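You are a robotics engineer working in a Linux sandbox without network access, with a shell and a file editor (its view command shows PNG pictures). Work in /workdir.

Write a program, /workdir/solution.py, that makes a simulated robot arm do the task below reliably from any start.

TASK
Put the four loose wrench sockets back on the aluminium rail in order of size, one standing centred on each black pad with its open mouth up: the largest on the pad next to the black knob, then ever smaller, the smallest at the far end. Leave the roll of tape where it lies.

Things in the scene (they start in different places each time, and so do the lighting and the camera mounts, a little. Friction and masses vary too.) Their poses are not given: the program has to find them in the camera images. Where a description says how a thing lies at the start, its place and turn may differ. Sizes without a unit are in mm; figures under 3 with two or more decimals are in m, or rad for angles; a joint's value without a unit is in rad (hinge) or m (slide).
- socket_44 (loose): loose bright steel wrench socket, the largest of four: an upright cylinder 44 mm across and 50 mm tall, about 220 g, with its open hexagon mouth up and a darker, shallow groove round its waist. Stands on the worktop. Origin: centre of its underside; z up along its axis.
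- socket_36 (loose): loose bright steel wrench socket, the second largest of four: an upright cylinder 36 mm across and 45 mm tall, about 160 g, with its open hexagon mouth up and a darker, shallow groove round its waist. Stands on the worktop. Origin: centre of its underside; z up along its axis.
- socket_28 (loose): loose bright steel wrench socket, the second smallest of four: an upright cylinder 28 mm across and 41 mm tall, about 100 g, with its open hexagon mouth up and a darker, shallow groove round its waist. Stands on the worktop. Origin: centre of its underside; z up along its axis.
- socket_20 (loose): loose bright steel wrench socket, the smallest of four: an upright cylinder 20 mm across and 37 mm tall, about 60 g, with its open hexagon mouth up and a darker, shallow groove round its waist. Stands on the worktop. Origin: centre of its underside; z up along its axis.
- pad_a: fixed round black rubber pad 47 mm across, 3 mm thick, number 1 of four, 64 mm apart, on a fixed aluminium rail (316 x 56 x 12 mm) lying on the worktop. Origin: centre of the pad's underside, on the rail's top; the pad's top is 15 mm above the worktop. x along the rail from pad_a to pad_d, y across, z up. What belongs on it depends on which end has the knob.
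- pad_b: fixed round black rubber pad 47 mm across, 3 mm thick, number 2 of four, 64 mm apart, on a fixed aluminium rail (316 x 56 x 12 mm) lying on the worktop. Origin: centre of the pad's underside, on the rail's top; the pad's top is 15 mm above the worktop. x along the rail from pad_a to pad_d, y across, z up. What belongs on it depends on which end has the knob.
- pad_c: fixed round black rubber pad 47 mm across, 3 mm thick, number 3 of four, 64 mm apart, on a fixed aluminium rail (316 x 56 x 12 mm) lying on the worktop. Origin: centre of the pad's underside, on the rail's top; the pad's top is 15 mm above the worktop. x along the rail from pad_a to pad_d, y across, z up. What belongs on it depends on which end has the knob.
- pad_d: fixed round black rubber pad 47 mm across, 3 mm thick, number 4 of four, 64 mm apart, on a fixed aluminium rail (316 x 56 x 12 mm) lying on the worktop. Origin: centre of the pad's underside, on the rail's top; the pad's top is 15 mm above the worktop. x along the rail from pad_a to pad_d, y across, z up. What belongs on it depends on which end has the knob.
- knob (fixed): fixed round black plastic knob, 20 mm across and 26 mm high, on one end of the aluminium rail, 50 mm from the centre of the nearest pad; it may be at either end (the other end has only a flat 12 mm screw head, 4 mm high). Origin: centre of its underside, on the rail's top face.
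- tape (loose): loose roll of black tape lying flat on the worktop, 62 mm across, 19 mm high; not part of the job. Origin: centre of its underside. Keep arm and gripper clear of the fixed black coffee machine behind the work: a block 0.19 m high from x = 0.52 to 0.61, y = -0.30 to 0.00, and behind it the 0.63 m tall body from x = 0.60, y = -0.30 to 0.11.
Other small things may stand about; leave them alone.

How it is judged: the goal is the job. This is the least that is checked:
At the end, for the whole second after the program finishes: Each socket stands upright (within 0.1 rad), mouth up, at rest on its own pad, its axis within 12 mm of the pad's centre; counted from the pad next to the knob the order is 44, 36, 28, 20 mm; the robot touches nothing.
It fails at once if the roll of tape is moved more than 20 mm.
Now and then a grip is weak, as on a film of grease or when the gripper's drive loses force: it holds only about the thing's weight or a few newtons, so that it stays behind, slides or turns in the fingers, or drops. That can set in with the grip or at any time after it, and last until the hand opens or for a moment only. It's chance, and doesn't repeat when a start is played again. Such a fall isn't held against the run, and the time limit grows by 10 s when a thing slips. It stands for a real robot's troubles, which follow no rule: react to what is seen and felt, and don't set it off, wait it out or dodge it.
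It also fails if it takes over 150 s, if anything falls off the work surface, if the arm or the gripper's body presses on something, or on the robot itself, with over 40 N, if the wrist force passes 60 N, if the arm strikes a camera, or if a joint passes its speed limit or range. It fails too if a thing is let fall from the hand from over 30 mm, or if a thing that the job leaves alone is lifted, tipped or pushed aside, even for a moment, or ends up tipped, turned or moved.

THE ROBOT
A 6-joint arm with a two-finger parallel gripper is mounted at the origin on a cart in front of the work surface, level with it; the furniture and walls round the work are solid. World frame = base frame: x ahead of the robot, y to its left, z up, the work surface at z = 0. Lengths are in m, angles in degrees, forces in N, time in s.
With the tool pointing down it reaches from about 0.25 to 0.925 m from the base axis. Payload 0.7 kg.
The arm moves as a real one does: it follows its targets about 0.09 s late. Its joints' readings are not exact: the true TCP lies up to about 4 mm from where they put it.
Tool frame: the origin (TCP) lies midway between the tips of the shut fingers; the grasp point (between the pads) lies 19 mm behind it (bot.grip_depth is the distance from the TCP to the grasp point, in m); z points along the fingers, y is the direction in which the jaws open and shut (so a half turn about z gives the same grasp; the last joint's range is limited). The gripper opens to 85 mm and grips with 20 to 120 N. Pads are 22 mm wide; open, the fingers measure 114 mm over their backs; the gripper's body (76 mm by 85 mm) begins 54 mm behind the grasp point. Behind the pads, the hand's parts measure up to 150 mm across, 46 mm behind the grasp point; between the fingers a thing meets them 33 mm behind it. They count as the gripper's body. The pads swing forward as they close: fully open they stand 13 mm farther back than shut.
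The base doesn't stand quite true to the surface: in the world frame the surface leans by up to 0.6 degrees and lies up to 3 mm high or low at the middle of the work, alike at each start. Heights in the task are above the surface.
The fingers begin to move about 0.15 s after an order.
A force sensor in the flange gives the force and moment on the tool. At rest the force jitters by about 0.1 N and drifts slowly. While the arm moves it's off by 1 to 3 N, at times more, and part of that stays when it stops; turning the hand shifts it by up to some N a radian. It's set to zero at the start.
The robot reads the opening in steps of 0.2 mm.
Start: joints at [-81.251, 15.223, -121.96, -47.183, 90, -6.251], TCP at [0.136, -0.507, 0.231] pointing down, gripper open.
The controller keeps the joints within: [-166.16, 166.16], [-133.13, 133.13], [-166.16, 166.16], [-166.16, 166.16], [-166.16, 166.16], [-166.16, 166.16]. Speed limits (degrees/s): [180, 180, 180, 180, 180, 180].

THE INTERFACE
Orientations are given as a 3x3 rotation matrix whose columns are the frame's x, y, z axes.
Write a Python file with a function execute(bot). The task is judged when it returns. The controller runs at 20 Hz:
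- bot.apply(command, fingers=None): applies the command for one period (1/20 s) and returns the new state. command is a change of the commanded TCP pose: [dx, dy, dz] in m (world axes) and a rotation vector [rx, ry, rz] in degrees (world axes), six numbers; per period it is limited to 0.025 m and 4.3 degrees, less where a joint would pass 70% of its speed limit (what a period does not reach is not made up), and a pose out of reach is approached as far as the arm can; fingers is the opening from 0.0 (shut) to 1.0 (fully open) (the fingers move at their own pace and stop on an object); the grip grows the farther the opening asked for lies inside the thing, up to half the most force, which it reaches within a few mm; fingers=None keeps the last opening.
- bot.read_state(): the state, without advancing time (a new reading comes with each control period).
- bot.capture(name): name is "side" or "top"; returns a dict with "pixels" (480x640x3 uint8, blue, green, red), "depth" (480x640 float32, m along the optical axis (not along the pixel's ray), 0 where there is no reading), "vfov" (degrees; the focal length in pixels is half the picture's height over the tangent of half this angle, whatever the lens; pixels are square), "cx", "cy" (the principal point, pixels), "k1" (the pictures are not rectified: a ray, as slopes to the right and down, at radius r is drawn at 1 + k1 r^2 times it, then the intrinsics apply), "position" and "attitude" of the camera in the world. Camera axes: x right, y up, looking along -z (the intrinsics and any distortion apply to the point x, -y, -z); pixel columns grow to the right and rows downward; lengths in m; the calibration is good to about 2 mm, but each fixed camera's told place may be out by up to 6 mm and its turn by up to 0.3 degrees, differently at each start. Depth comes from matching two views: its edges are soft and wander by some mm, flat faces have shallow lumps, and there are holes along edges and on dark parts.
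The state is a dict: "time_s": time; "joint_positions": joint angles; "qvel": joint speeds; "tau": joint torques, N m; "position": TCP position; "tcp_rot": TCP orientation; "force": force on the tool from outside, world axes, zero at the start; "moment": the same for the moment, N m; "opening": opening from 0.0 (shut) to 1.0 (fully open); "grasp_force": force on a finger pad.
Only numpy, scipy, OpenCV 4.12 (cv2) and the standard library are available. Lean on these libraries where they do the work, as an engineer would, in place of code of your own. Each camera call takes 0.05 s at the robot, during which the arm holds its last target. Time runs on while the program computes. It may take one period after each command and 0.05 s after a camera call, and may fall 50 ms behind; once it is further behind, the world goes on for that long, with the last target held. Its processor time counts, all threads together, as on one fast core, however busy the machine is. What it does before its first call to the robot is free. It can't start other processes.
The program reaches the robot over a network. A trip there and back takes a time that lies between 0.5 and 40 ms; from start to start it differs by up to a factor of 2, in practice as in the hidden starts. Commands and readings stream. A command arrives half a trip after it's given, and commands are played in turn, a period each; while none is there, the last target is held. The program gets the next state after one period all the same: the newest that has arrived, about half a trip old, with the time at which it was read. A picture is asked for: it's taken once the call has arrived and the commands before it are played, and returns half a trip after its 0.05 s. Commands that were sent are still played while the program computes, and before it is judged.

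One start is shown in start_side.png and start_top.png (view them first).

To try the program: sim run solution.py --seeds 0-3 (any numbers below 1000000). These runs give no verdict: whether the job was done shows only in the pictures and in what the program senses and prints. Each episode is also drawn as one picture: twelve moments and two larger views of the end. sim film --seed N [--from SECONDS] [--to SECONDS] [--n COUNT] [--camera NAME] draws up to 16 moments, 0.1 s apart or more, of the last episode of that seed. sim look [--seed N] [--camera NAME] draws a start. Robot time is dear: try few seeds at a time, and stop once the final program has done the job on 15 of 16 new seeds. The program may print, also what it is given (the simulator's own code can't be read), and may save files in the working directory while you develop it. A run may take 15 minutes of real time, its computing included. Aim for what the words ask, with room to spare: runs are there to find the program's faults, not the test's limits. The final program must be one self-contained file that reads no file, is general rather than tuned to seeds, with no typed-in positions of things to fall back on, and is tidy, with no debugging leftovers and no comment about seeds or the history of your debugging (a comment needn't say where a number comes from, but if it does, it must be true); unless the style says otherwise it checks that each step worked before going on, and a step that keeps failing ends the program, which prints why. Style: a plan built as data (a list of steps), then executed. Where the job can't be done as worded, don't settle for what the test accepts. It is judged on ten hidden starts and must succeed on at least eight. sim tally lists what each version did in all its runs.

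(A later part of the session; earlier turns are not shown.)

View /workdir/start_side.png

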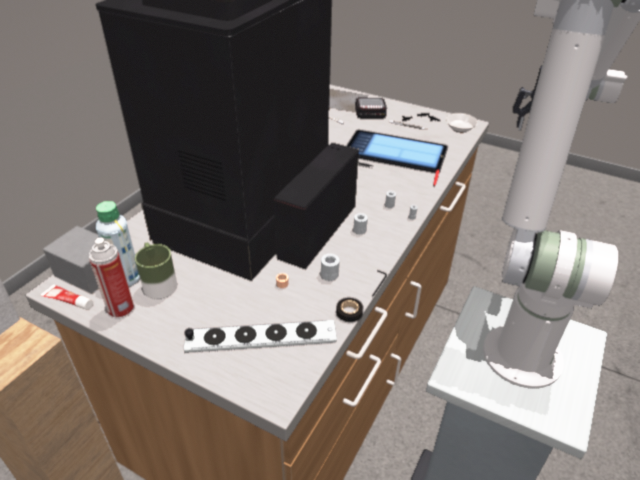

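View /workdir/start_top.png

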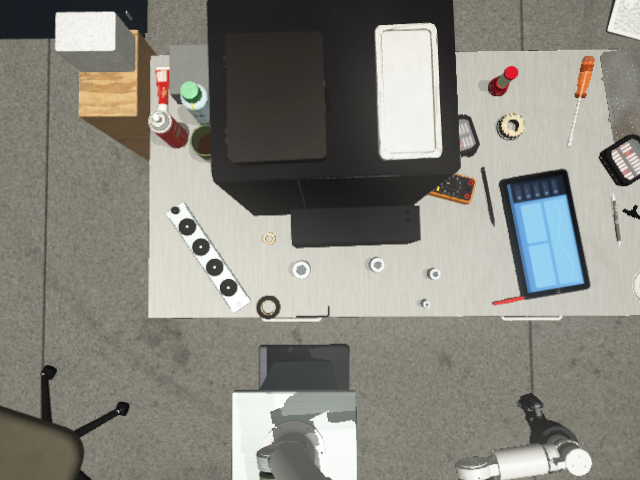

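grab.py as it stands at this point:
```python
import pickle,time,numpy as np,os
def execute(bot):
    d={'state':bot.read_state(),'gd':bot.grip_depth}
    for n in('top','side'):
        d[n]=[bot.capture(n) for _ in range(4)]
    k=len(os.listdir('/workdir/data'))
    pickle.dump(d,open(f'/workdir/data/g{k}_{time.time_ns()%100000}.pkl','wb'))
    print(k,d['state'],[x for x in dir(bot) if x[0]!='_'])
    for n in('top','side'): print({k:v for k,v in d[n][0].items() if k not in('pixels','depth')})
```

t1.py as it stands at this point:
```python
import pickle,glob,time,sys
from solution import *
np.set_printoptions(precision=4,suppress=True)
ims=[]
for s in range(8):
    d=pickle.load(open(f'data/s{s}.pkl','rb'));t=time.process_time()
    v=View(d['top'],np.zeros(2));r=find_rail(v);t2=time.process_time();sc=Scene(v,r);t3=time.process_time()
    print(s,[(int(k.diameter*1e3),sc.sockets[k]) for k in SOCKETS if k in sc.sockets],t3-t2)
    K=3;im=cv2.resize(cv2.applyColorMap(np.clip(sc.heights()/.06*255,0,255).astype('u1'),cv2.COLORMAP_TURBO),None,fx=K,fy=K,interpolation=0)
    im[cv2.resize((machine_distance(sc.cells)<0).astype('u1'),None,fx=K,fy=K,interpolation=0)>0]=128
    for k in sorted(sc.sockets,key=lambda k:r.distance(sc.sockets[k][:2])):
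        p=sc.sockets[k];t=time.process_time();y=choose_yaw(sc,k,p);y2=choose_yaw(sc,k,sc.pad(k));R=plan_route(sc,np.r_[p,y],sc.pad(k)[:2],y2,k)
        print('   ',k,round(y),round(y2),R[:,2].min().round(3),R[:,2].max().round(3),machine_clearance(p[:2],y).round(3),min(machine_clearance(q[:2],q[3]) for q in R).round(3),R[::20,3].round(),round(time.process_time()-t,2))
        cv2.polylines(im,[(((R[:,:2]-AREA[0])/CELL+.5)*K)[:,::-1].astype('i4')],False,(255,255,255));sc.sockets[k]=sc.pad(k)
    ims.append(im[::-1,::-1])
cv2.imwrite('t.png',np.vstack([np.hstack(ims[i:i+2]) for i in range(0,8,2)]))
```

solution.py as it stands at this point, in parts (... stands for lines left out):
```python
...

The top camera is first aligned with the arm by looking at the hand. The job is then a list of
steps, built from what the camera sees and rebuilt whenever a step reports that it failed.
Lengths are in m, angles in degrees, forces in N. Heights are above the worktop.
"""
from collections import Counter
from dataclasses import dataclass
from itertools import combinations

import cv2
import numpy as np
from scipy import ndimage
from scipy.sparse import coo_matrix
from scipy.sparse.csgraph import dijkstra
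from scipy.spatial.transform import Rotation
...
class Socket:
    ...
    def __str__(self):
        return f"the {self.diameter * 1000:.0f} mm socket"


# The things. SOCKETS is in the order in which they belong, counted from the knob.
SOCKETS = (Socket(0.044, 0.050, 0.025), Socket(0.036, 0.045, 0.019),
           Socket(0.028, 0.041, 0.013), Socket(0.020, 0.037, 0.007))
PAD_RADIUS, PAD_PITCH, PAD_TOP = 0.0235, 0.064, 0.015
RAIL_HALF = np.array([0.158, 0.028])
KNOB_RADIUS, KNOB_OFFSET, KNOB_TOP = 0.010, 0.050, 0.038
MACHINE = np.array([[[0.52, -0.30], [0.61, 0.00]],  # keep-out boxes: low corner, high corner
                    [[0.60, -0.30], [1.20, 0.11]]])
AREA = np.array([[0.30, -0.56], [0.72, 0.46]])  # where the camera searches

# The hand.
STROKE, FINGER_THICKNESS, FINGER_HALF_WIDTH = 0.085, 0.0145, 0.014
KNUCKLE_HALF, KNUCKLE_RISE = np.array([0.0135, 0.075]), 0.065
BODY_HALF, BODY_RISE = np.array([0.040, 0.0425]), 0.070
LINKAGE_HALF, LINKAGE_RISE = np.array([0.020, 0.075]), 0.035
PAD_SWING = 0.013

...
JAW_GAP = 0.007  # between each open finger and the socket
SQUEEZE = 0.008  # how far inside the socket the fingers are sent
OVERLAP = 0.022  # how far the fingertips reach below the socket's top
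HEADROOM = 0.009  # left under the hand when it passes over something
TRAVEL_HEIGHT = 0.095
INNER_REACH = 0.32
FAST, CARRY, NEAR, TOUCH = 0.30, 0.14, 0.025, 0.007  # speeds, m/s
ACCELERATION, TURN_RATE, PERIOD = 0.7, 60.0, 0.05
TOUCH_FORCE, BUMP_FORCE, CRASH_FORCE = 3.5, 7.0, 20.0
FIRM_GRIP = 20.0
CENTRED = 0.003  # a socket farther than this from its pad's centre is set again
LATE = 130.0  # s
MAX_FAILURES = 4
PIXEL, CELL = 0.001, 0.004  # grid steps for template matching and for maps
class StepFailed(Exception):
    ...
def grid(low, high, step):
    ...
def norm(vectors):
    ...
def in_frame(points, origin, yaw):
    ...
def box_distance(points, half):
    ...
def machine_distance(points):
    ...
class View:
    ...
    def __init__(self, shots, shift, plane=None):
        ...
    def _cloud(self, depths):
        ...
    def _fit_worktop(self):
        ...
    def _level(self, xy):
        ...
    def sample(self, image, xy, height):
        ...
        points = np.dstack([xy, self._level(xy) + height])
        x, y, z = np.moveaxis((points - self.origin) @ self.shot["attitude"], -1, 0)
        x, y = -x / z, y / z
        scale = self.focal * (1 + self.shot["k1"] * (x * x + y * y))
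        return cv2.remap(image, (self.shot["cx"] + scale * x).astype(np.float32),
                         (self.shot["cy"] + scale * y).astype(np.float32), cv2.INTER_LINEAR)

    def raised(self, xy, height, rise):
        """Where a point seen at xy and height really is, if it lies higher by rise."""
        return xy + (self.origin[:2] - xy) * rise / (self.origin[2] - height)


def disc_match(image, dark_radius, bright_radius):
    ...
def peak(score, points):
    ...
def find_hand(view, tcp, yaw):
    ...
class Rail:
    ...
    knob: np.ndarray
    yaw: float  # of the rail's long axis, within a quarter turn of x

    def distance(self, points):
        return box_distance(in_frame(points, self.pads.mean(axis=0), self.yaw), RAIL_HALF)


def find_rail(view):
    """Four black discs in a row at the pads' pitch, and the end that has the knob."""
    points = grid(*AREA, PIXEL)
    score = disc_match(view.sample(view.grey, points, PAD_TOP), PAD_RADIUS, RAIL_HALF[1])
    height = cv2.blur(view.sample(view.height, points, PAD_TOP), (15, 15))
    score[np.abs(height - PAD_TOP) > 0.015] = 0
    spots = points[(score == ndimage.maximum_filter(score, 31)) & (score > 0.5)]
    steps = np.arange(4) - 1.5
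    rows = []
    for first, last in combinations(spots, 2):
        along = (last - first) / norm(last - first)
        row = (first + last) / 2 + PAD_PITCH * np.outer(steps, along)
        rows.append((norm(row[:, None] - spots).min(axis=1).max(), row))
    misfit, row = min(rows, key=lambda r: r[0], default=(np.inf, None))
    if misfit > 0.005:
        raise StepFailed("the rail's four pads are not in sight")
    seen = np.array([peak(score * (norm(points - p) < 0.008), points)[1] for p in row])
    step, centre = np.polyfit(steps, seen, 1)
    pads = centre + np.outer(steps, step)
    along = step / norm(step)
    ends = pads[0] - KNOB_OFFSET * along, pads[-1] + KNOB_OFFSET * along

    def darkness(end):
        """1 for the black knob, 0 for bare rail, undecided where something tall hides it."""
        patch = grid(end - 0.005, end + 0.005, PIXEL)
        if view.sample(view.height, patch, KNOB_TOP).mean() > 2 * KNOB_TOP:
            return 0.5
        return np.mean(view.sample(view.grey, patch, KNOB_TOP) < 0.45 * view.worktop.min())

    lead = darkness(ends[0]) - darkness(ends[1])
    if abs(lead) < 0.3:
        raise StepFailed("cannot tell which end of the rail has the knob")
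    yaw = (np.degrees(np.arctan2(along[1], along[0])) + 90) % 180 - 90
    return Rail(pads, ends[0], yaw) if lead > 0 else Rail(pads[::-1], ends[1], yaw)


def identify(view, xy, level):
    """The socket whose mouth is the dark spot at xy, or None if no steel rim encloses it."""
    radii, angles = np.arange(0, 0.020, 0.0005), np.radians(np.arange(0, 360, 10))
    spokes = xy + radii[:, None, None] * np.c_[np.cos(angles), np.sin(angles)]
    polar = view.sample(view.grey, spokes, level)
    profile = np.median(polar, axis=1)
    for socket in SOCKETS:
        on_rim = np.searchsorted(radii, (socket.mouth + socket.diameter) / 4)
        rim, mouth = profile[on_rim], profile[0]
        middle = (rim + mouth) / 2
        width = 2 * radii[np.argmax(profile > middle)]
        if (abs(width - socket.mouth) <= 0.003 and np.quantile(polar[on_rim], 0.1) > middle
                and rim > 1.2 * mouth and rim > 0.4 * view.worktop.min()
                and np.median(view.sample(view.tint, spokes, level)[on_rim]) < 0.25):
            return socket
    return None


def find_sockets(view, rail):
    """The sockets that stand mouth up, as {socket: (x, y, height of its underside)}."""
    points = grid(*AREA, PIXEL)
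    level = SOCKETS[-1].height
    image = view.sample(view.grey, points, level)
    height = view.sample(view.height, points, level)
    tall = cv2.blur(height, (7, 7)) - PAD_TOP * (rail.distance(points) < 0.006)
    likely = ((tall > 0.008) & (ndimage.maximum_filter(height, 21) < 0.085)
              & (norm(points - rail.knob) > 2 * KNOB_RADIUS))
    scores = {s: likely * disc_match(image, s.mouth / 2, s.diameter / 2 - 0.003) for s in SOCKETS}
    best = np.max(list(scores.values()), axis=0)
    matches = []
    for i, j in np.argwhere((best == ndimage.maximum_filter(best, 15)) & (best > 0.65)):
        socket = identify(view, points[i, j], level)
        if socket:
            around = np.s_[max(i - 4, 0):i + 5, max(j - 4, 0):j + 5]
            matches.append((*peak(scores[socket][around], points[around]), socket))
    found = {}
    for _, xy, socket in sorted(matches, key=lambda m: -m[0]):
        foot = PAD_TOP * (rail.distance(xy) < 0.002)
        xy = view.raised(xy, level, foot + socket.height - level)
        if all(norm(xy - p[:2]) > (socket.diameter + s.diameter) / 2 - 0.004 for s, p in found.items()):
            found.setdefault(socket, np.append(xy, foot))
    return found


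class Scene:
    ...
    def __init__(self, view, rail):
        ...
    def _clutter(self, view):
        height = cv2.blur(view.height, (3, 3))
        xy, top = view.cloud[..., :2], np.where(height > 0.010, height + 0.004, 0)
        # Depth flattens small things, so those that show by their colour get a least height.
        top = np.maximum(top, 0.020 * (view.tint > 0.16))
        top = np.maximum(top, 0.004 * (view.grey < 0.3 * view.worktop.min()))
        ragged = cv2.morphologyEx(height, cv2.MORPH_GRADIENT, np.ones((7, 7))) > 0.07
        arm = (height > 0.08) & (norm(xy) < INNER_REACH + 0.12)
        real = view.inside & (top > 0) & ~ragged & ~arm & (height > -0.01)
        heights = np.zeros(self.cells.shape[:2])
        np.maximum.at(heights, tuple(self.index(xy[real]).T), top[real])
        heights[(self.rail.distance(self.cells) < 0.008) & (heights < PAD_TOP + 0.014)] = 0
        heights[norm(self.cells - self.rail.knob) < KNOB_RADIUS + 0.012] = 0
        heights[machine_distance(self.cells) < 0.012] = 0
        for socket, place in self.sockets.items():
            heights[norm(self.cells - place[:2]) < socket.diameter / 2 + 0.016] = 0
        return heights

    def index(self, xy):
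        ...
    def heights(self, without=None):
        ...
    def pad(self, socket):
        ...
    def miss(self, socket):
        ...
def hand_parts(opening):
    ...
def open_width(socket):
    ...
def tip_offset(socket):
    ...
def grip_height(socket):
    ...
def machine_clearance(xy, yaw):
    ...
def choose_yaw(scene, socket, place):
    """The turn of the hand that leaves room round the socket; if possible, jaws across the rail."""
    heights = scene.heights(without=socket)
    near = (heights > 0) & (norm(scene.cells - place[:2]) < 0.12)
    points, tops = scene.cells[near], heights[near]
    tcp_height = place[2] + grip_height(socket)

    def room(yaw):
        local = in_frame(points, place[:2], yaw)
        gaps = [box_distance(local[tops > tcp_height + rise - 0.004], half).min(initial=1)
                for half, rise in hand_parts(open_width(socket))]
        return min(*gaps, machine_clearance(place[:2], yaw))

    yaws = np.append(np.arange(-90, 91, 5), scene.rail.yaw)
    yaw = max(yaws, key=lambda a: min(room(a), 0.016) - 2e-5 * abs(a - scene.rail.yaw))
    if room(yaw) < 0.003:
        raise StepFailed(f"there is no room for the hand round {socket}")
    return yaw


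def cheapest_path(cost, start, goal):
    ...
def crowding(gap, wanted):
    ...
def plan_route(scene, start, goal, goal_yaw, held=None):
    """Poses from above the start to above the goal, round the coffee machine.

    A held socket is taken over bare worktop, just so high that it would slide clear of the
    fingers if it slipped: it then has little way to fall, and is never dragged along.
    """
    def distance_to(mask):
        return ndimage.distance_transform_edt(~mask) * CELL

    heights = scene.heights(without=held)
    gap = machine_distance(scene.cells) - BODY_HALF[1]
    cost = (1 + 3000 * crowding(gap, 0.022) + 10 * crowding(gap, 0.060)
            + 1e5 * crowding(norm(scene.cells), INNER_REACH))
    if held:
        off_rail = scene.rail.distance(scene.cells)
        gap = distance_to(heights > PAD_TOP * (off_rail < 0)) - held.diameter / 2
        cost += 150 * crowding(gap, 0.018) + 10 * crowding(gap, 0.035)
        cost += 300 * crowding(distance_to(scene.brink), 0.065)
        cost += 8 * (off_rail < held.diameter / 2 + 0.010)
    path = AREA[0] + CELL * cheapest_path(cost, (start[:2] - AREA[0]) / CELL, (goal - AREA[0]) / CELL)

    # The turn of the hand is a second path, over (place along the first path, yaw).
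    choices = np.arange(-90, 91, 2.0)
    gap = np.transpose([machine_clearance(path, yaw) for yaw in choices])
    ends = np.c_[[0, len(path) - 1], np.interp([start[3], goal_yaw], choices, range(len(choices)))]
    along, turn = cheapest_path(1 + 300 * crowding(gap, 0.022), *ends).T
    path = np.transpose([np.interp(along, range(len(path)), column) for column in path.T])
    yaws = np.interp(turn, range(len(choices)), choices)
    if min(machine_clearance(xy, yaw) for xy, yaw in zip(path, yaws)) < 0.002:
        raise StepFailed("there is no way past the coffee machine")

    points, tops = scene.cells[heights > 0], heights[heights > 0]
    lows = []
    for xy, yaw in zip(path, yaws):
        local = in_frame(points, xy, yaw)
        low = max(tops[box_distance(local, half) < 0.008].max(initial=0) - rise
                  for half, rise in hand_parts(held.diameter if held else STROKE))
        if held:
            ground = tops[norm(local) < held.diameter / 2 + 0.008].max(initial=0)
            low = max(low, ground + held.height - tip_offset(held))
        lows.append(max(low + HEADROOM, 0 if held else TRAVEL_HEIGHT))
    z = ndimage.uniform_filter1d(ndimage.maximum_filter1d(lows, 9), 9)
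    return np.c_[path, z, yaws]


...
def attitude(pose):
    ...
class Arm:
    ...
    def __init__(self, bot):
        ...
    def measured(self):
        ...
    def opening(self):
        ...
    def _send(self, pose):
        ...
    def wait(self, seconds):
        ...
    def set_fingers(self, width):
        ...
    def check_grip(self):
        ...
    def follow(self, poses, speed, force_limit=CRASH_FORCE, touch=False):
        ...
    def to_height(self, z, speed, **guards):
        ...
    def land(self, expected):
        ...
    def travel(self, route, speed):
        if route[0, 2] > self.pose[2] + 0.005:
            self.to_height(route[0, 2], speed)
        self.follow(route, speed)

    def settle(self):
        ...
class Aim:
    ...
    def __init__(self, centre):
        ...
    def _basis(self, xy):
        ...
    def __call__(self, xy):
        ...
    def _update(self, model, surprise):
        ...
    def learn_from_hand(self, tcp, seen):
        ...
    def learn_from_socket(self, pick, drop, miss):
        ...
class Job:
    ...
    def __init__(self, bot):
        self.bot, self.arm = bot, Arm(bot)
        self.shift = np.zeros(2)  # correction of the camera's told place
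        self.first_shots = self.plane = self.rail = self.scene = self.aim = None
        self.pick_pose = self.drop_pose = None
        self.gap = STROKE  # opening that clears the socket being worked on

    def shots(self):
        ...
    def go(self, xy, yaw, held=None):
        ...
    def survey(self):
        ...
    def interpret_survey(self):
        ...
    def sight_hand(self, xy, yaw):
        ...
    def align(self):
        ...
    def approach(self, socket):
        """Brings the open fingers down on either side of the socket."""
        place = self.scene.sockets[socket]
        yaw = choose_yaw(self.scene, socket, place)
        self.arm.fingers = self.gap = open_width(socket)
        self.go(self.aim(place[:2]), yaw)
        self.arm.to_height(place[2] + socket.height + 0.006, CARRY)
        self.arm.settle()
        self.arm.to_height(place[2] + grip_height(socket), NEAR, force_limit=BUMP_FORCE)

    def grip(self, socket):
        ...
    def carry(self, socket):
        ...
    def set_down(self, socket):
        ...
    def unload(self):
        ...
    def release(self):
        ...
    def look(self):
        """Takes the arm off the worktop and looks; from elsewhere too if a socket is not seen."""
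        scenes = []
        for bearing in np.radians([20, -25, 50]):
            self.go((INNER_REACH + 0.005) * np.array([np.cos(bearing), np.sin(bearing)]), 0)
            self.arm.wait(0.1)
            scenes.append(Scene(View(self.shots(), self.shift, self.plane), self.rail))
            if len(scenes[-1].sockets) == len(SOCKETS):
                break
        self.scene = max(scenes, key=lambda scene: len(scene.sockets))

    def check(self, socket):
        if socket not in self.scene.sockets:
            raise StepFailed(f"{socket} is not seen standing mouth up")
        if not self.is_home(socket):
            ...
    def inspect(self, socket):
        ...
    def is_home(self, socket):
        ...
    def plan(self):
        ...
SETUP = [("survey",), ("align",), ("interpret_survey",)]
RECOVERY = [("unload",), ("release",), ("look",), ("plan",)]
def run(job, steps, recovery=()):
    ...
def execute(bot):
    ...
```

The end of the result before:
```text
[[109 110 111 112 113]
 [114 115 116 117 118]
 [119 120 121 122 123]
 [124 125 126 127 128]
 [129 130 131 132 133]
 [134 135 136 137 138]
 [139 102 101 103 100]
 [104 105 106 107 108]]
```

```bash
cd /workdir; cat > grab.py <<'E'
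import pickle
def execute(bot):
    d={'top':[bot.capture('top') for _ in range(4)],'side':[bot.capture('side')]}
    tag=f"{d['top'][0]['position'][0]*1e5:.0f}";print('tag',tag)
    pickle.dump(d,open(f'/workdir/data/h{tag}.pkl','wb'))
E
sim run grab.py --seeds 122,132,106,115,124,120,110,111,126,117,133,137 | grep -E "^seed|tag" | paste - - | awk '{print $2,$NF}' | tr -d : | while read s t; do mv data/h$t.pkl data/s$s.pkl; done; ls data
sed -i 's/for s in range(8):/for s in (122,132,106,115,124,120,110,111,126,117,133,137):/; s/range(0,8,2)/range(0,len(ims)-1,2)/' t1.py
python3 - <<'E'
s=open('/workdir/t1.py').read()
s=s.replace("r=find_rail(v);","\n    try: r=find_rail(v)\n    except StepFailed as e: print(s,e);continue\n    ").replace(";\n","\n")
s=s.replace("print(s,[","print(s,r.pads[0],r.pads[3],[")
open('/workdir/t1.py','w').write(s)
E
python3 t1.py
```

View /workdir/t.png

```text
run_43421.pkl
run_43547.pkl
run_43631.pkl
run_43661.pkl
run_43748.pkl
run_44121.pkl
run_44440.pkl
run_44923.pkl
run_46033.pkl
run_46127.pkl
run_46152.pkl
run_46214.pkl
s0.pkl
s1.pkl
s106.pkl
s110.pkl
s111.pkl
s115.pkl
s117.pkl
s120.pkl
s122.pkl
s124.pkl
s126.pkl
s132.pkl
s133.pkl
s137.pkl
s2.pkl
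s3.pkl
s4.pkl
s5.pkl
s6.pkl
s7.pkl
122 [0.4595 0.1309] [0.6478 0.1697] [(44, array([ 0.5024, -0.3623,  0.    ])), (36, array([ 0.3885, -0.1723,  0.    ])), (28, array([0.4801, 0.0237, 0.    ])), (20, array([ 0.407 , -0.3245,  0.    ]))] 0.2866621490000001
    the 28 mm socket -30 -70 0.049 0.064 0.006 0.006 [-30. -52. -66.] 0.09
    the 36 mm socket 12 12 0.052 0.067 0.084 0.02 [ 12. -20. -20. -20. -20.   8.] 0.12
    the 20 mm socket 12 90 0.045 0.065 0.076 0.02 [12.  2.  2.  2.  2. 27. 66. 90. 90. 90.] 0.19
    the 44 mm socket 45 12 0.056 0.071 0.017 0.017 [45. 46. 28. 10. 10. 10. 10. 11.] 0.16
132 [0.6074 0.2816] [0.4432 0.1827] [(44, array([ 0.4767, -0.3991,  0.    ])), (36, array([ 0.4067, -0.3234,  0.    ])), (28, array([ 0.4101, -0.1816,  0.    ])), (20, array([ 0.4325, -0.01  ,  0.    ]))] 0.3099336920000004
    the 20 mm socket 31 31 0.045 0.06 0.031 0.021 [31. 31. 32.] 0.15
    the 28 mm socket 31 31 0.049 0.064 0.054 0.021 [31. 24. 24. 24. 32. 31.] 0.13
    the 36 mm socket 31 31 0.052 0.067 0.069 0.02 [31. 32. 22. -2. -2. -2. -2. 12.] 0.18
    the 44 mm socket 31 31 0.056 0.071 0.052 0.02 [ 31.  28.  28.  28.  28.  -4. -30. -30. -28.  10.] 0.18
106 [0.5993 0.2574] [0.4177 0.1951] [(44, array([0.4439, 0.0377, 0.    ])), (36, array([ 0.4063, -0.3091,  0.    ])), (28, array([ 0.4221, -0.4363,  0.    ])), (20, array([ 0.4493, -0.1472,  0.    ]))] 0.2623502900000001
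    the 44 mm socket 19 19 0.056 0.071 0.027 0.019 [ 19.  -8. -10.  -8.] 0.1
    the 20 mm socket 19 19 0.045 0.06 0.019 0.019 [19. 18. 18. 18. 18.] 0.11
    the 36 mm socket 19 19 0.052 0.067 0.071 0.022 [19. 18. 18. 18. 18. 18. 18.] 0.15
    the 28 mm socket 19 19 0.049 0.064 0.111 0.028 [19. 18. 18. 18. 18. 18. 18. 18. 18.] 0.17
115 cannot tell which end of the rail has the knob
124 [0.6091 0.2193] [0.4383 0.1324] [(44, array([ 0.4538, -0.0975,  0.    ])), (36, array([ 0.4355, -0.3168,  0.    ])), (28, array([ 0.5102, -0.3746,  0.    ])), (20, array([0.4294, 0.0384, 0.    ]))] 0.2748478150000002
    the 20 mm socket 27 27 0.045 0.06 0.039 0.032 [27. 26.] 0.07
    the 44 mm socket 15 27 0.056 0.071 0.017 0.017 [15. 10. 10. 10. 19.] 0.11
    the 36 mm socket 27 27 0.052 0.067 0.043 0.015 [27. 24. 24. 24. 24. 24. 18.] 0.14
    the 28 mm socket 27 27 0.049 0.064 0.019 0.019 [27. 26. 26. 26. 26. 26. 26. 26.] 0.16
120 [0.6363 0.1914] [0.4622 0.1121] [(44, array([ 0.3829, -0.1949,  0.    ])), (36, array([ 0.3895, -0.2968,  0.    ])), (28, array([ 0.433 , -0.4535,  0.    ])), (20, array([0.4675, 0.0214, 0.    ]))] 0.2570285480000001
    the 20 mm socket -15 24 0.045 0.06 0.016 0.016 [-15.  16.] 0.07
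    the 44 mm socket 24 50 0.056 0.071 0.083 0.017 [ 24. -10. -10. -26. -43.  -4.  36.  48.] 0.15
    the 36 mm socket 24 -5 0.052 0.067 0.079 0.006 [ 24. -12. -14. -14. -20. -45.  -9.] 0.14
    the 28 mm socket 24 24 0.049 0.064 0.12 0.02 [ 24.  22.  22.  22.  -8. -18. -32. -36.   4.] 0.17
110 [0.6184 0.2263] [0.4385 0.1604] [(44, array([ 0.441 , -0.0046,  0.    ])), (36, array([ 0.443 , -0.1536,  0.    ])), (28, array([ 0.4185, -0.3835,  0.    ])), (20, array([ 0.3753, -0.3104,  0.    ]))] 0.2595337070000001
    the 44 mm socket 20 20 0.056 0.071 0.027 0.02 [ 20. -14. -14. -10.] 0.1
    the 36 mm socket 20 20 0.052 0.067 0.025 0.02 [20. 14. 12. 12. 12.] 0.12
    the 20 mm socket 20 20 0.045 0.06 0.099 0.033 [20. 20. 20. 20. 20. 20. 20.] 0.14
    the 28 mm socket 20 20 0.049 0.064 0.084 0.025 [20. 20. 20. 20. 20. 20. 20. 20.] 0.15
111 [0.4409 0.1786] [0.615  0.2576] [(44, array([ 0.4901, -0.4288,  0.    ])), (36, array([ 0.4541, -0.212 ,  0.    ])), (28, array([ 0.382 , -0.3117,  0.    ])), (20, array([ 0.462, -0.085,  0.   ]))] 0.285159307999999
    the 20 mm socket 0 24 0.045 0.06 0.018 0.018 [ -0. -31. -32. -32. -32. -12.] 0.14
    the 36 mm socket 15 24 0.052 0.067 0.016 0.016 [15. 24. 24. 24. 24. 24.] 0.14
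    the 28 mm socket 24 24 0.049 0.064 0.091 0.021 [ 24.  24.  20. -16. -18. -18. -18.   0.] 0.17
    the 44 mm socket 24 24 0.056 0.071 0.068 0.021 [24. 24. 22. 22. 22. 22. 22. 24.] 0.16
126 [0.5809 0.2967] [0.4217 0.1901] [(44, array([ 0.4636, -0.3084,  0.    ])), (36, array([0.4318, 0.0015, 0.    ])), (28, array([ 0.4923, -0.4695,  0.    ])), (20, array([ 0.4134, -0.1476,  0.    ]))] 0.2691334170000008
    the 36 mm socket -20 34 0.052 0.067 0.043 0.021 [-20. -10.  26.  33.] 0.1
    the 20 mm socket 34 34 0.045 0.06 0.048 0.021 [34. -4. -6. 10. 33.] 0.12
    the 44 mm socket 15 34 0.056 0.071 0.017 0.017 [ 15.  14.  14. -12. -22. -13.  -4.  10.] 0.17
    the 28 mm socket 34 34 0.049 0.064 0.11 0.021 [ 34.  30.  30.  30.  -2. -12. -12.   2.  30.] 0.18
117 [0.6109 0.2225] [0.4264 0.1702] [(44, array([ 0.4302, -0.3067,  0.    ])), (36, array([ 0.4516, -0.0252,  0.    ])), (28, array([ 0.4106, -0.4656,  0.    ])), (20, array([ 0.4214, -0.148 ,  0.    ]))] 0.26690385799999916
    the 36 mm socket 16 16 0.052 0.067 0.018 0.018 [16.  0. -0. 13.] 0.1
    the 20 mm socket 16 16 0.045 0.06 0.049 0.032 [16. 16. 16. 16. 16.] 0.11
    the 44 mm socket 16 16 0.056 0.071 0.048 0.022 [16. 16. 16. 16. 16. 16. 16. 16. 16. 16.] 0.19
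    the 28 mm socket 16 16 0.049 0.064 0.141 0.027 [16. 16. 16. 16. 16. 16. 16. 16. 16.] 0.17
133 [0.6011 0.2266] [0.4236 0.1546] [(44, array([ 0.3997, -0.1598,  0.    ])), (36, array([0.4586, 0.0013, 0.    ])), (28, array([ 0.4834, -0.4434,  0.    ])), (20, array([ 0.4443, -0.272 ,  0.    ]))] 0.255011918000001
    the 36 mm socket 5 22 0.052 0.067 0.018 0.018 [ 5. 22. 22.] 0.09
    the 44 mm socket 22 22 0.056 0.071 0.067 0.04 [22. 22. 22. 22. 22. 22. 22. 22.] 0.15
    the 20 mm socket 22 22 0.045 0.06 0.023 0.023 [22. 22. 22. 22. 22. 22.] 0.13
    the 28 mm socket 22 22 0.049 0.064 0.081 0.04 [22. 22. 22. 22. 22. 22. 22. 22. 22.] 0.2
137 [0.6036 0.2253] [0.4285 0.1489] [(44, array([ 0.4036, -0.1265,  0.    ])), (36, array([ 0.4369, -0.4015,  0.    ])), (28, array([0.4695, 0.0193, 0.    ])), (20, array([ 0.365 , -0.3065,  0.    ]))] 0.27615044699999913
    the 28 mm socket -20 24 0.049 0.064 0.014 0.014 [-20.  15.  24.] 0.08
    the 44 mm socket 45 24 0.056 0.077 0.049 0.02 [ 45.   6.  -8. -16. -16. -13.  24.] 0.14
    the 20 mm socket 24 24 0.045 0.06 0.106 0.021 [24.  2.  2.  2.  5. 24. 24.] 0.14
    the 36 mm socket 24 24 0.052 0.072 0.079 0.02 [24. 22. 22. -2. -2. -4. -4. -4. 24.] 0.17
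```

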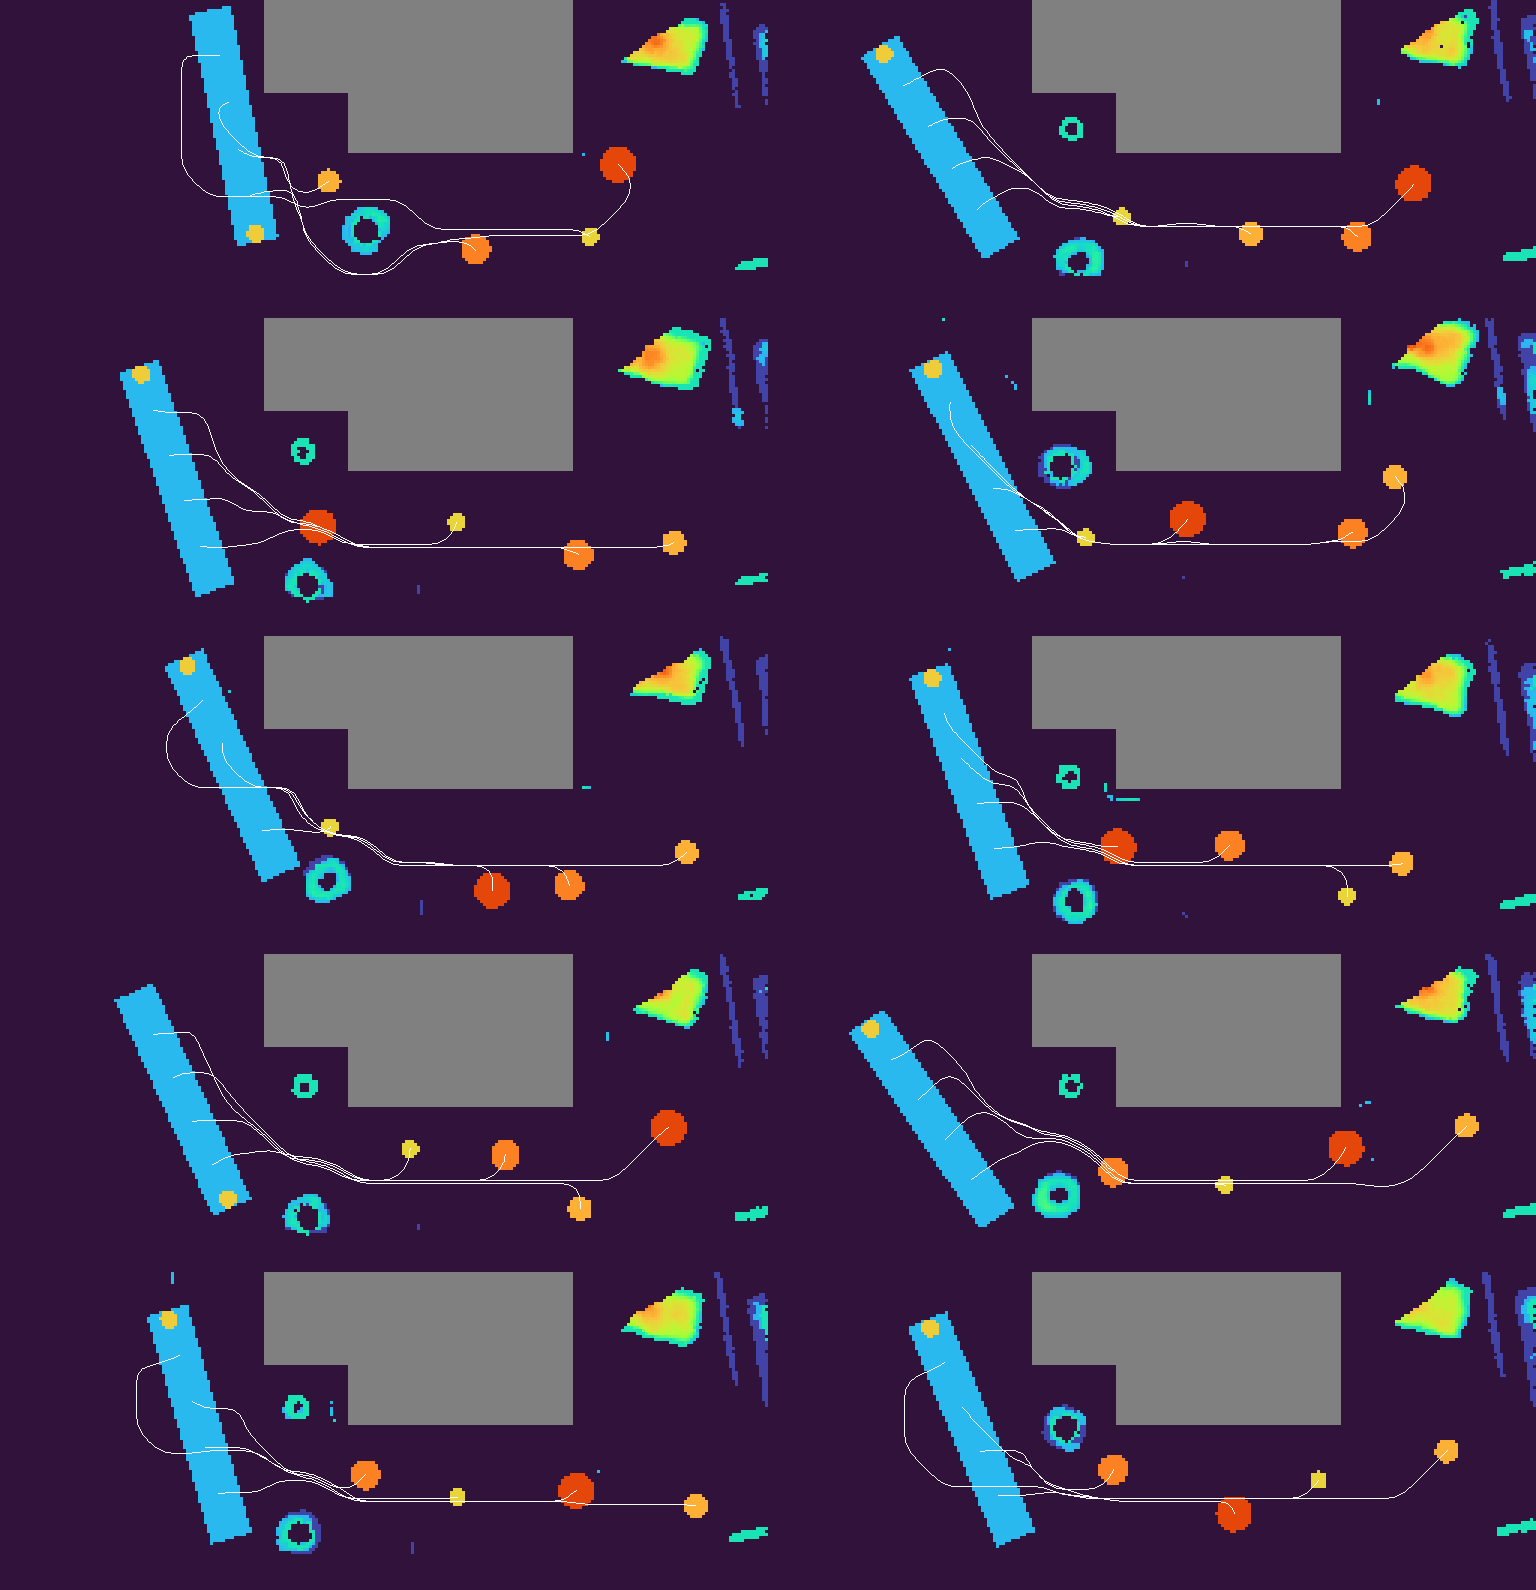

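```bash
cd /workdir; python3 - <<'E'
s=open('solution.py').read()
def cut(a,b,new):
    global s
    i=s.index(a);j=s.index(b,i);s=s[:i]+new+s[j:]
def rep(a,b):
    global s
    assert s.count(a)==1,a
    s=s.replace(a,b)
cut("def find_rail","def identify",'''def find_pads(view):
    """Four black discs in a row at the pads' pitch; the last may be hidden by something tall."""
    points = grid(*AREA, PIXEL)
    score = disc_match(view.sample(view.grey, points, PAD_TOP), PAD_RADIUS, RAIL_HALF[1])
    height = cv2.blur(view.sample(view.height, points, PAD_TOP), (15, 15))
    score[np.abs(height - PAD_TOP) > 0.015] = 0
    spots = points[(score == ndimage.maximum_filter(score, 31)) & (score > 0.5)]
    steps = np.arange(4)
    for first, third in permutations(spots, 2):
        row = first + PAD_PITCH * np.outer(steps, third - first) / norm(third - first)
        used = norm(row[:, None] - spots).min(axis=1) < 0.005
        if not used[:3].all():
            continue
        hidden = np.array([view.tallest(pad, PAD_RADIUS, PAD_TOP) > TALL for pad in row])
        if (used[3] or hidden[3]) and not hidden[:3].any():
            seen = [peak(score * (norm(points - pad) < 0.008), points)[1] for pad in row[~hidden]]
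            step, start = np.polyfit(steps[~hidden], seen, 1)
            return start + np.outer(steps, step)
    raise StepFailed("the rail's four pads are not in sight")


def knob_evidence(view, end, towards_pads):
    """From 0 (bare rail) to 2 (dark and raised); undecided where something tall hides the end."""
    patch = grid(end - 0.005, end + 0.005, PIXEL)
    height = view.sample(view.height, patch, KNOB_TOP).mean()
    if height > 2 * KNOB_TOP:
        return 1.0
    near = end + 0.020 * towards_pads
    metal = view.sample(view.grey, grid(near - 0.010, near + 0.010, PIXEL), PAD_TOP).max()
    shade = np.median(view.sample(view.grey, patch, KNOB_TOP)) / metal
    return np.interp(shade, [0.4, 0.8], [1, 0]) + np.interp(height, [0.016, 0.026], [0, 1])


def find_rail(view):
    pads = find_pads(view)
    along = (pads[-1] - pads[0]) / norm(pads[-1] - pads[0])
    ends = pads[0] - KNOB_OFFSET * along, pads[-1] + KNOB_OFFSET * along
    lead = knob_evidence(view, ends[0], along) - knob_evidence(view, ends[1], -along)
    if abs(lead) < 0.3:
        raise StepFailed("cannot tell which end of the rail has the knob")
    yaw = (np.degrees(np.arctan2(along[1], along[0])) + 90) % 180 - 90
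    return Rail(pads, ends[0], yaw) if lead > 0 else Rail(pads[::-1], ends[1], yaw)


''')
rep("import combinations","import permutations")
rep('''    def raised(self''','''    def tallest(self, xy, radius, height):
        """The greatest height seen within the radius round a point."""
        patch = grid(xy - radius, xy + radius, PIXEL)
        return self.sample(self.height, patch, height)[norm(patch - xy) <= radius].max()

    def raised(self''')
rep("(ndimage.maximum_filter(height, 21) < 0.085)","(ndimage.maximum_filter(height, 15) < TALL)")
rep("arm = (height > 0.08)","arm = (height > TALL)")
rep("  # where the camera searches\n","  # where the camera searches\nTALL = 0.085  # higher than any socket, even on its pad\n")
rep("cost += 300 * crowding(distance_to(scene.brink), 0.065)","cost += 1000 * crowding(distance_to(scene.brink), 0.060)")
rep("        cost += 8 * (off_rail < held.diameter / 2 + 0.010)\n","        cost += 6 * (off_rail < held.diameter / 2 + 0.010)\n        cost += 12 * ((off_rail > -0.016) & (off_rail < held.diameter / 2))  # it would tip here\n")
rep("if room(yaw) < 0.003:","if room(yaw) < 0.001:")
rep("zip(path, yaws)) < 0.002:","zip(path, yaws)) < 0:")
rep("            self.to_height(route[0, 2], speed)\n","            # Lifting ends whatever pressure the hand had on the ground, which is no crash.\n            self.to_height(route[0, 2], speed, force_limit=2 * CRASH_FORCE)\n")
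rep('''            if len(scenes[-1].sockets) == len(SOCKETS):
                break
        self.scene = max(scenes, key=lambda scene: len(scene.sockets))

    def check(self, socket):
        if socket not in self.scene.sockets:
            raise StepFailed(f"{socket} is not seen standing mouth up")
''','''            if len(scenes[-1].sockets) >= self.expected:
                break
        self.scene = max(scenes, key=lambda scene: len(scene.sockets))
        self.expected = len(self.scene.sockets)

    def locate(self, socket):
        if socket not in self.scene.sockets:
            self.expected = len(SOCKETS)
            raise StepFailed(f"{socket} is not seen standing mouth up")
        return self.scene.sockets[socket]

    def check(self, socket):
        self.locate(socket)
''')
rep("        place = self.scene.sockets[socket]\n","        place = self.locate(socket)\n")
rep("        self.gap = STROKE ","        self.expected = len(SOCKETS)  # how many sockets the next look should show\n        self.gap = STROKE ")
open('solution.py','w').write(s)
E
cat > t7.py <<'E'
import pickle,glob
import solution as S
from solution import *
o=S.knob_evidence
def ke(*a):
    r=o(*a);print(f'{r:.2f}',end=' ');return r
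S.knob_evidence=ke
for f in sorted(glob.glob('data/*.pkl')):
    d=pickle.load(open(f,'rb'))
    v=View(d['top'],np.zeros(2)) if isinstance(d,dict) else View([p[2] for p in d[1][:4]],d[2])
    print(f,end=' ');r=find_rail(v);print(r.pads[0].round(4),norm(r.pads[0]-r.pads[3]).round(4),len(find_sockets(v,r)),end=' ')
    if not isinstance(d,dict):
        def edge(a,b,z):
            p=np.linspace(a,b,200)[None];g=v.sample(v.grey,p,z)[0];return p[0,np.argmax(g<(g[0]+g[-1])/2)]
        print('front',edge([.49,-.15],[.54,-.15],.19)[0].round(4),'side top',edge([.64,.14],[.64,.08],.63)[1].round(4),'body foot',edge([.58,.08],[.63,.08],0)[0].round(4),'block left',edge([.55,.03],[.55,-.02],.19)[1].round(4),'right',edge([.55,-.33],[.55,-.28],.19)[1].round(4),end='')
    print()
E
python3 t7.py; python3 t1.py | grep -v "^  "
```

View /workdir/t.png

```text
data/run_43421.pkl 0.00 2.00 [0.6397 0.1865] 0.1926 4 front 0.5121 side top 0.14 body foot 0.6069 block left -0.0034 right -0.2996
data/run_43547.pkl 0.00 2.00 [0.6137 0.2647] 0.1921 4 front 0.5134 side top 0.131 body foot 0.6056 block left -0.0039 right -0.2976
data/run_43631.pkl 2.00 0.00 [0.4653 0.1631] 0.1921 4 front 0.5134 side top 0.14 body foot 0.6054 block left -0.0029 right -0.2978
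data/run_43661.pkl 2.00 0.00 [0.461  0.2288] 0.1919 4 front 0.5136 side top 0.127 body foot 0.6064 block left -0.0042 right -0.2983
data/run_43748.pkl 0.00 1.59 [0.5852 0.2244] 0.193 4 front 0.5139 side top 0.1267 body foot 0.6074 block left -0.0029 right -0.2993
data/run_44121.pkl 0.00 2.00 [0.6302 0.209 ] 0.1919 4 front 0.5141 side top 0.1204 body foot 0.6064 block left -0.0054 right -0.2993
data/run_44440.pkl 1.95 0.00 [0.4521 0.2158] 0.1921 4 front 0.5154 side top 0.1201 body foot 0.6069 block left -0.0034 right -0.2981
data/run_44923.pkl 0.00 2.00 [0.6361 0.1967] 0.1924 4 front 0.5141 side top 0.1246 body foot 0.6071 block left -0.0042 right -0.2991
data/run_46033.pkl 1.90 0.15 [0.4531 0.1714] 0.1921 4 front 0.5159 side top 0.1153 body foot 0.6071 block left -0.0039 right -0.2978
data/run_46127.pkl 0.00 2.00 [0.6291 0.2136] 0.1925 4 front 0.5174 side top 0.1255 body foot 0.6066 block left -0.0042 right -0.2986
data/run_46152.pkl 1.23 0.00 [0.3986 0.1605] 0.1922 4 front 0.5166 side top 0.1213 body foot 0.6061 block left -0.0024 right -0.2983
data/run_46214.pkl 0.00 2.00 [0.6082 0.2415] 0.1918 4 front 0.5166 side top 0.1147 body foot 0.6066 block left -0.0039 right -0.2976
data/s0.pkl 0.00 2.00 [0.6115 0.2365] 0.1912 4 
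data/s1.pkl 2.00 0.00 [0.4622 0.1558] 0.1921 4 
data/s106.pkl 0.00 2.00 [0.5993 0.2574] 0.192 4 
data/s110.pkl 0.00 1.68 [0.6184 0.2263] 0.1915 4 
data/s111.pkl 2.00 0.00 [0.4409 0.1786] 0.1911 4 
data/s115.pkl 1.93 0.00 [0.4732 0.1984] 0.1919 4 
data/s117.pkl 0.00 2.00 [0.6109 0.2225] 0.1917 4 
data/s120.pkl 0.00 2.00 [0.6363 0.1914] 0.1914 4 
data/s122.pkl 2.00 1.00 [0.4595 0.1309] 0.1923 4 
data/s124.pkl 0.00 1.34 [0.6091 0.2193] 0.1916 4 
data/s126.pkl 0.00 2.00 [0.5809 0.2967] 0.1917 4 
data/s132.pkl 0.00 2.00 [0.6074 0.2816] 0.1917 4 
data/s133.pkl 0.00 2.00 [0.6011 0.2266] 0.1915 4 
data/s137.pkl 0.00 2.00 [0.6036 0.2253] 0.1911 4 
data/s2.pkl 1.99 0.00 [0.4653 0.197 ] 0.1923 4 
data/s3.pkl 1.22 0.00 [0.4   0.153] 0.1923 4 
data/s4.pkl 0.00 2.00 [0.6032 0.2418] 0.1918 4 
data/s5.pkl 2.00 0.00 [0.4615 0.2272] 0.192 4 
data/s6.pkl 1.95 0.00 [0.4534 0.2107] 0.1922 4 
data/s7.pkl 0.00 2.00 [0.6318 0.2114] 0.1925 4 
122 [0.4595 0.1309] [0.6478 0.1698] [(44, array([ 0.5024, -0.3623,  0.    ])), (36, array([ 0.3885, -0.1723,  0.    ])), (28, array([0.4801, 0.0237, 0.    ])), (20, array([ 0.407 , -0.3245,  0.    ]))] 0.278978371
132 [0.6074 0.2816] [0.4432 0.1827] [(44, array([ 0.4767, -0.3991,  0.    ])), (36, array([ 0.4067, -0.3234,  0.    ])), (28, array([ 0.4101, -0.1816,  0.    ])), (20, array([ 0.4325, -0.01  ,  0.    ]))] 0.27795133000000005
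106 [0.5993 0.2574] [0.4177 0.1951] [(44, array([0.4439, 0.0377, 0.    ])), (36, array([ 0.4063, -0.3091,  0.    ])), (28, array([ 0.4221, -0.4363,  0.    ])), (20, array([ 0.4493, -0.1472,  0.    ]))] 0.28461243499999966
115 [0.4732 0.1984] [0.6408 0.2918] [(44, array([ 0.4453, -0.0615,  0.    ])), (36, array([ 0.4029, -0.4146,  0.    ])), (28, array([ 0.4623, -0.2521,  0.    ])), (20, array([ 0.381, -0.193,  0.   ]))] 0.2859527249999996
124 [0.6091 0.2193] [0.4383 0.1324] [(44, array([ 0.4538, -0.0975,  0.    ])), (36, array([ 0.4355, -0.3168,  0.    ])), (28, array([ 0.5102, -0.3746,  0.    ])), (20, array([0.4294, 0.0384, 0.    ]))] 0.2924890809999994
120 [0.6363 0.1914] [0.4622 0.1121] [(44, array([ 0.3829, -0.1949,  0.    ])), (36, array([ 0.3895, -0.2968,  0.    ])), (28, array([ 0.433 , -0.4535,  0.    ])), (20, array([0.4675, 0.0214, 0.    ]))] 0.29311124300000024
Traceback (most recent call last):
  File "/workdir/t1.py", line 15, in <module>
    p=sc.sockets[k];t=time.process_time();y=choose_yaw(sc,k,p);y2=choose_yaw(sc,k,sc.pad(k));R=plan_route(sc,np.r_[p,y],sc.pad(k)[:2],y2,k)
                                                                                               ~~~~~~~~~~^^^^^^^^^^^^^^^^^^^^^^^^^^^^^^^^^^
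  File "/workdir/solution.py", line 453, in plan_route
    raise StepFailed("there is no way past the coffee machine")
solution.StepFailed: there is no way past the coffee machine
```

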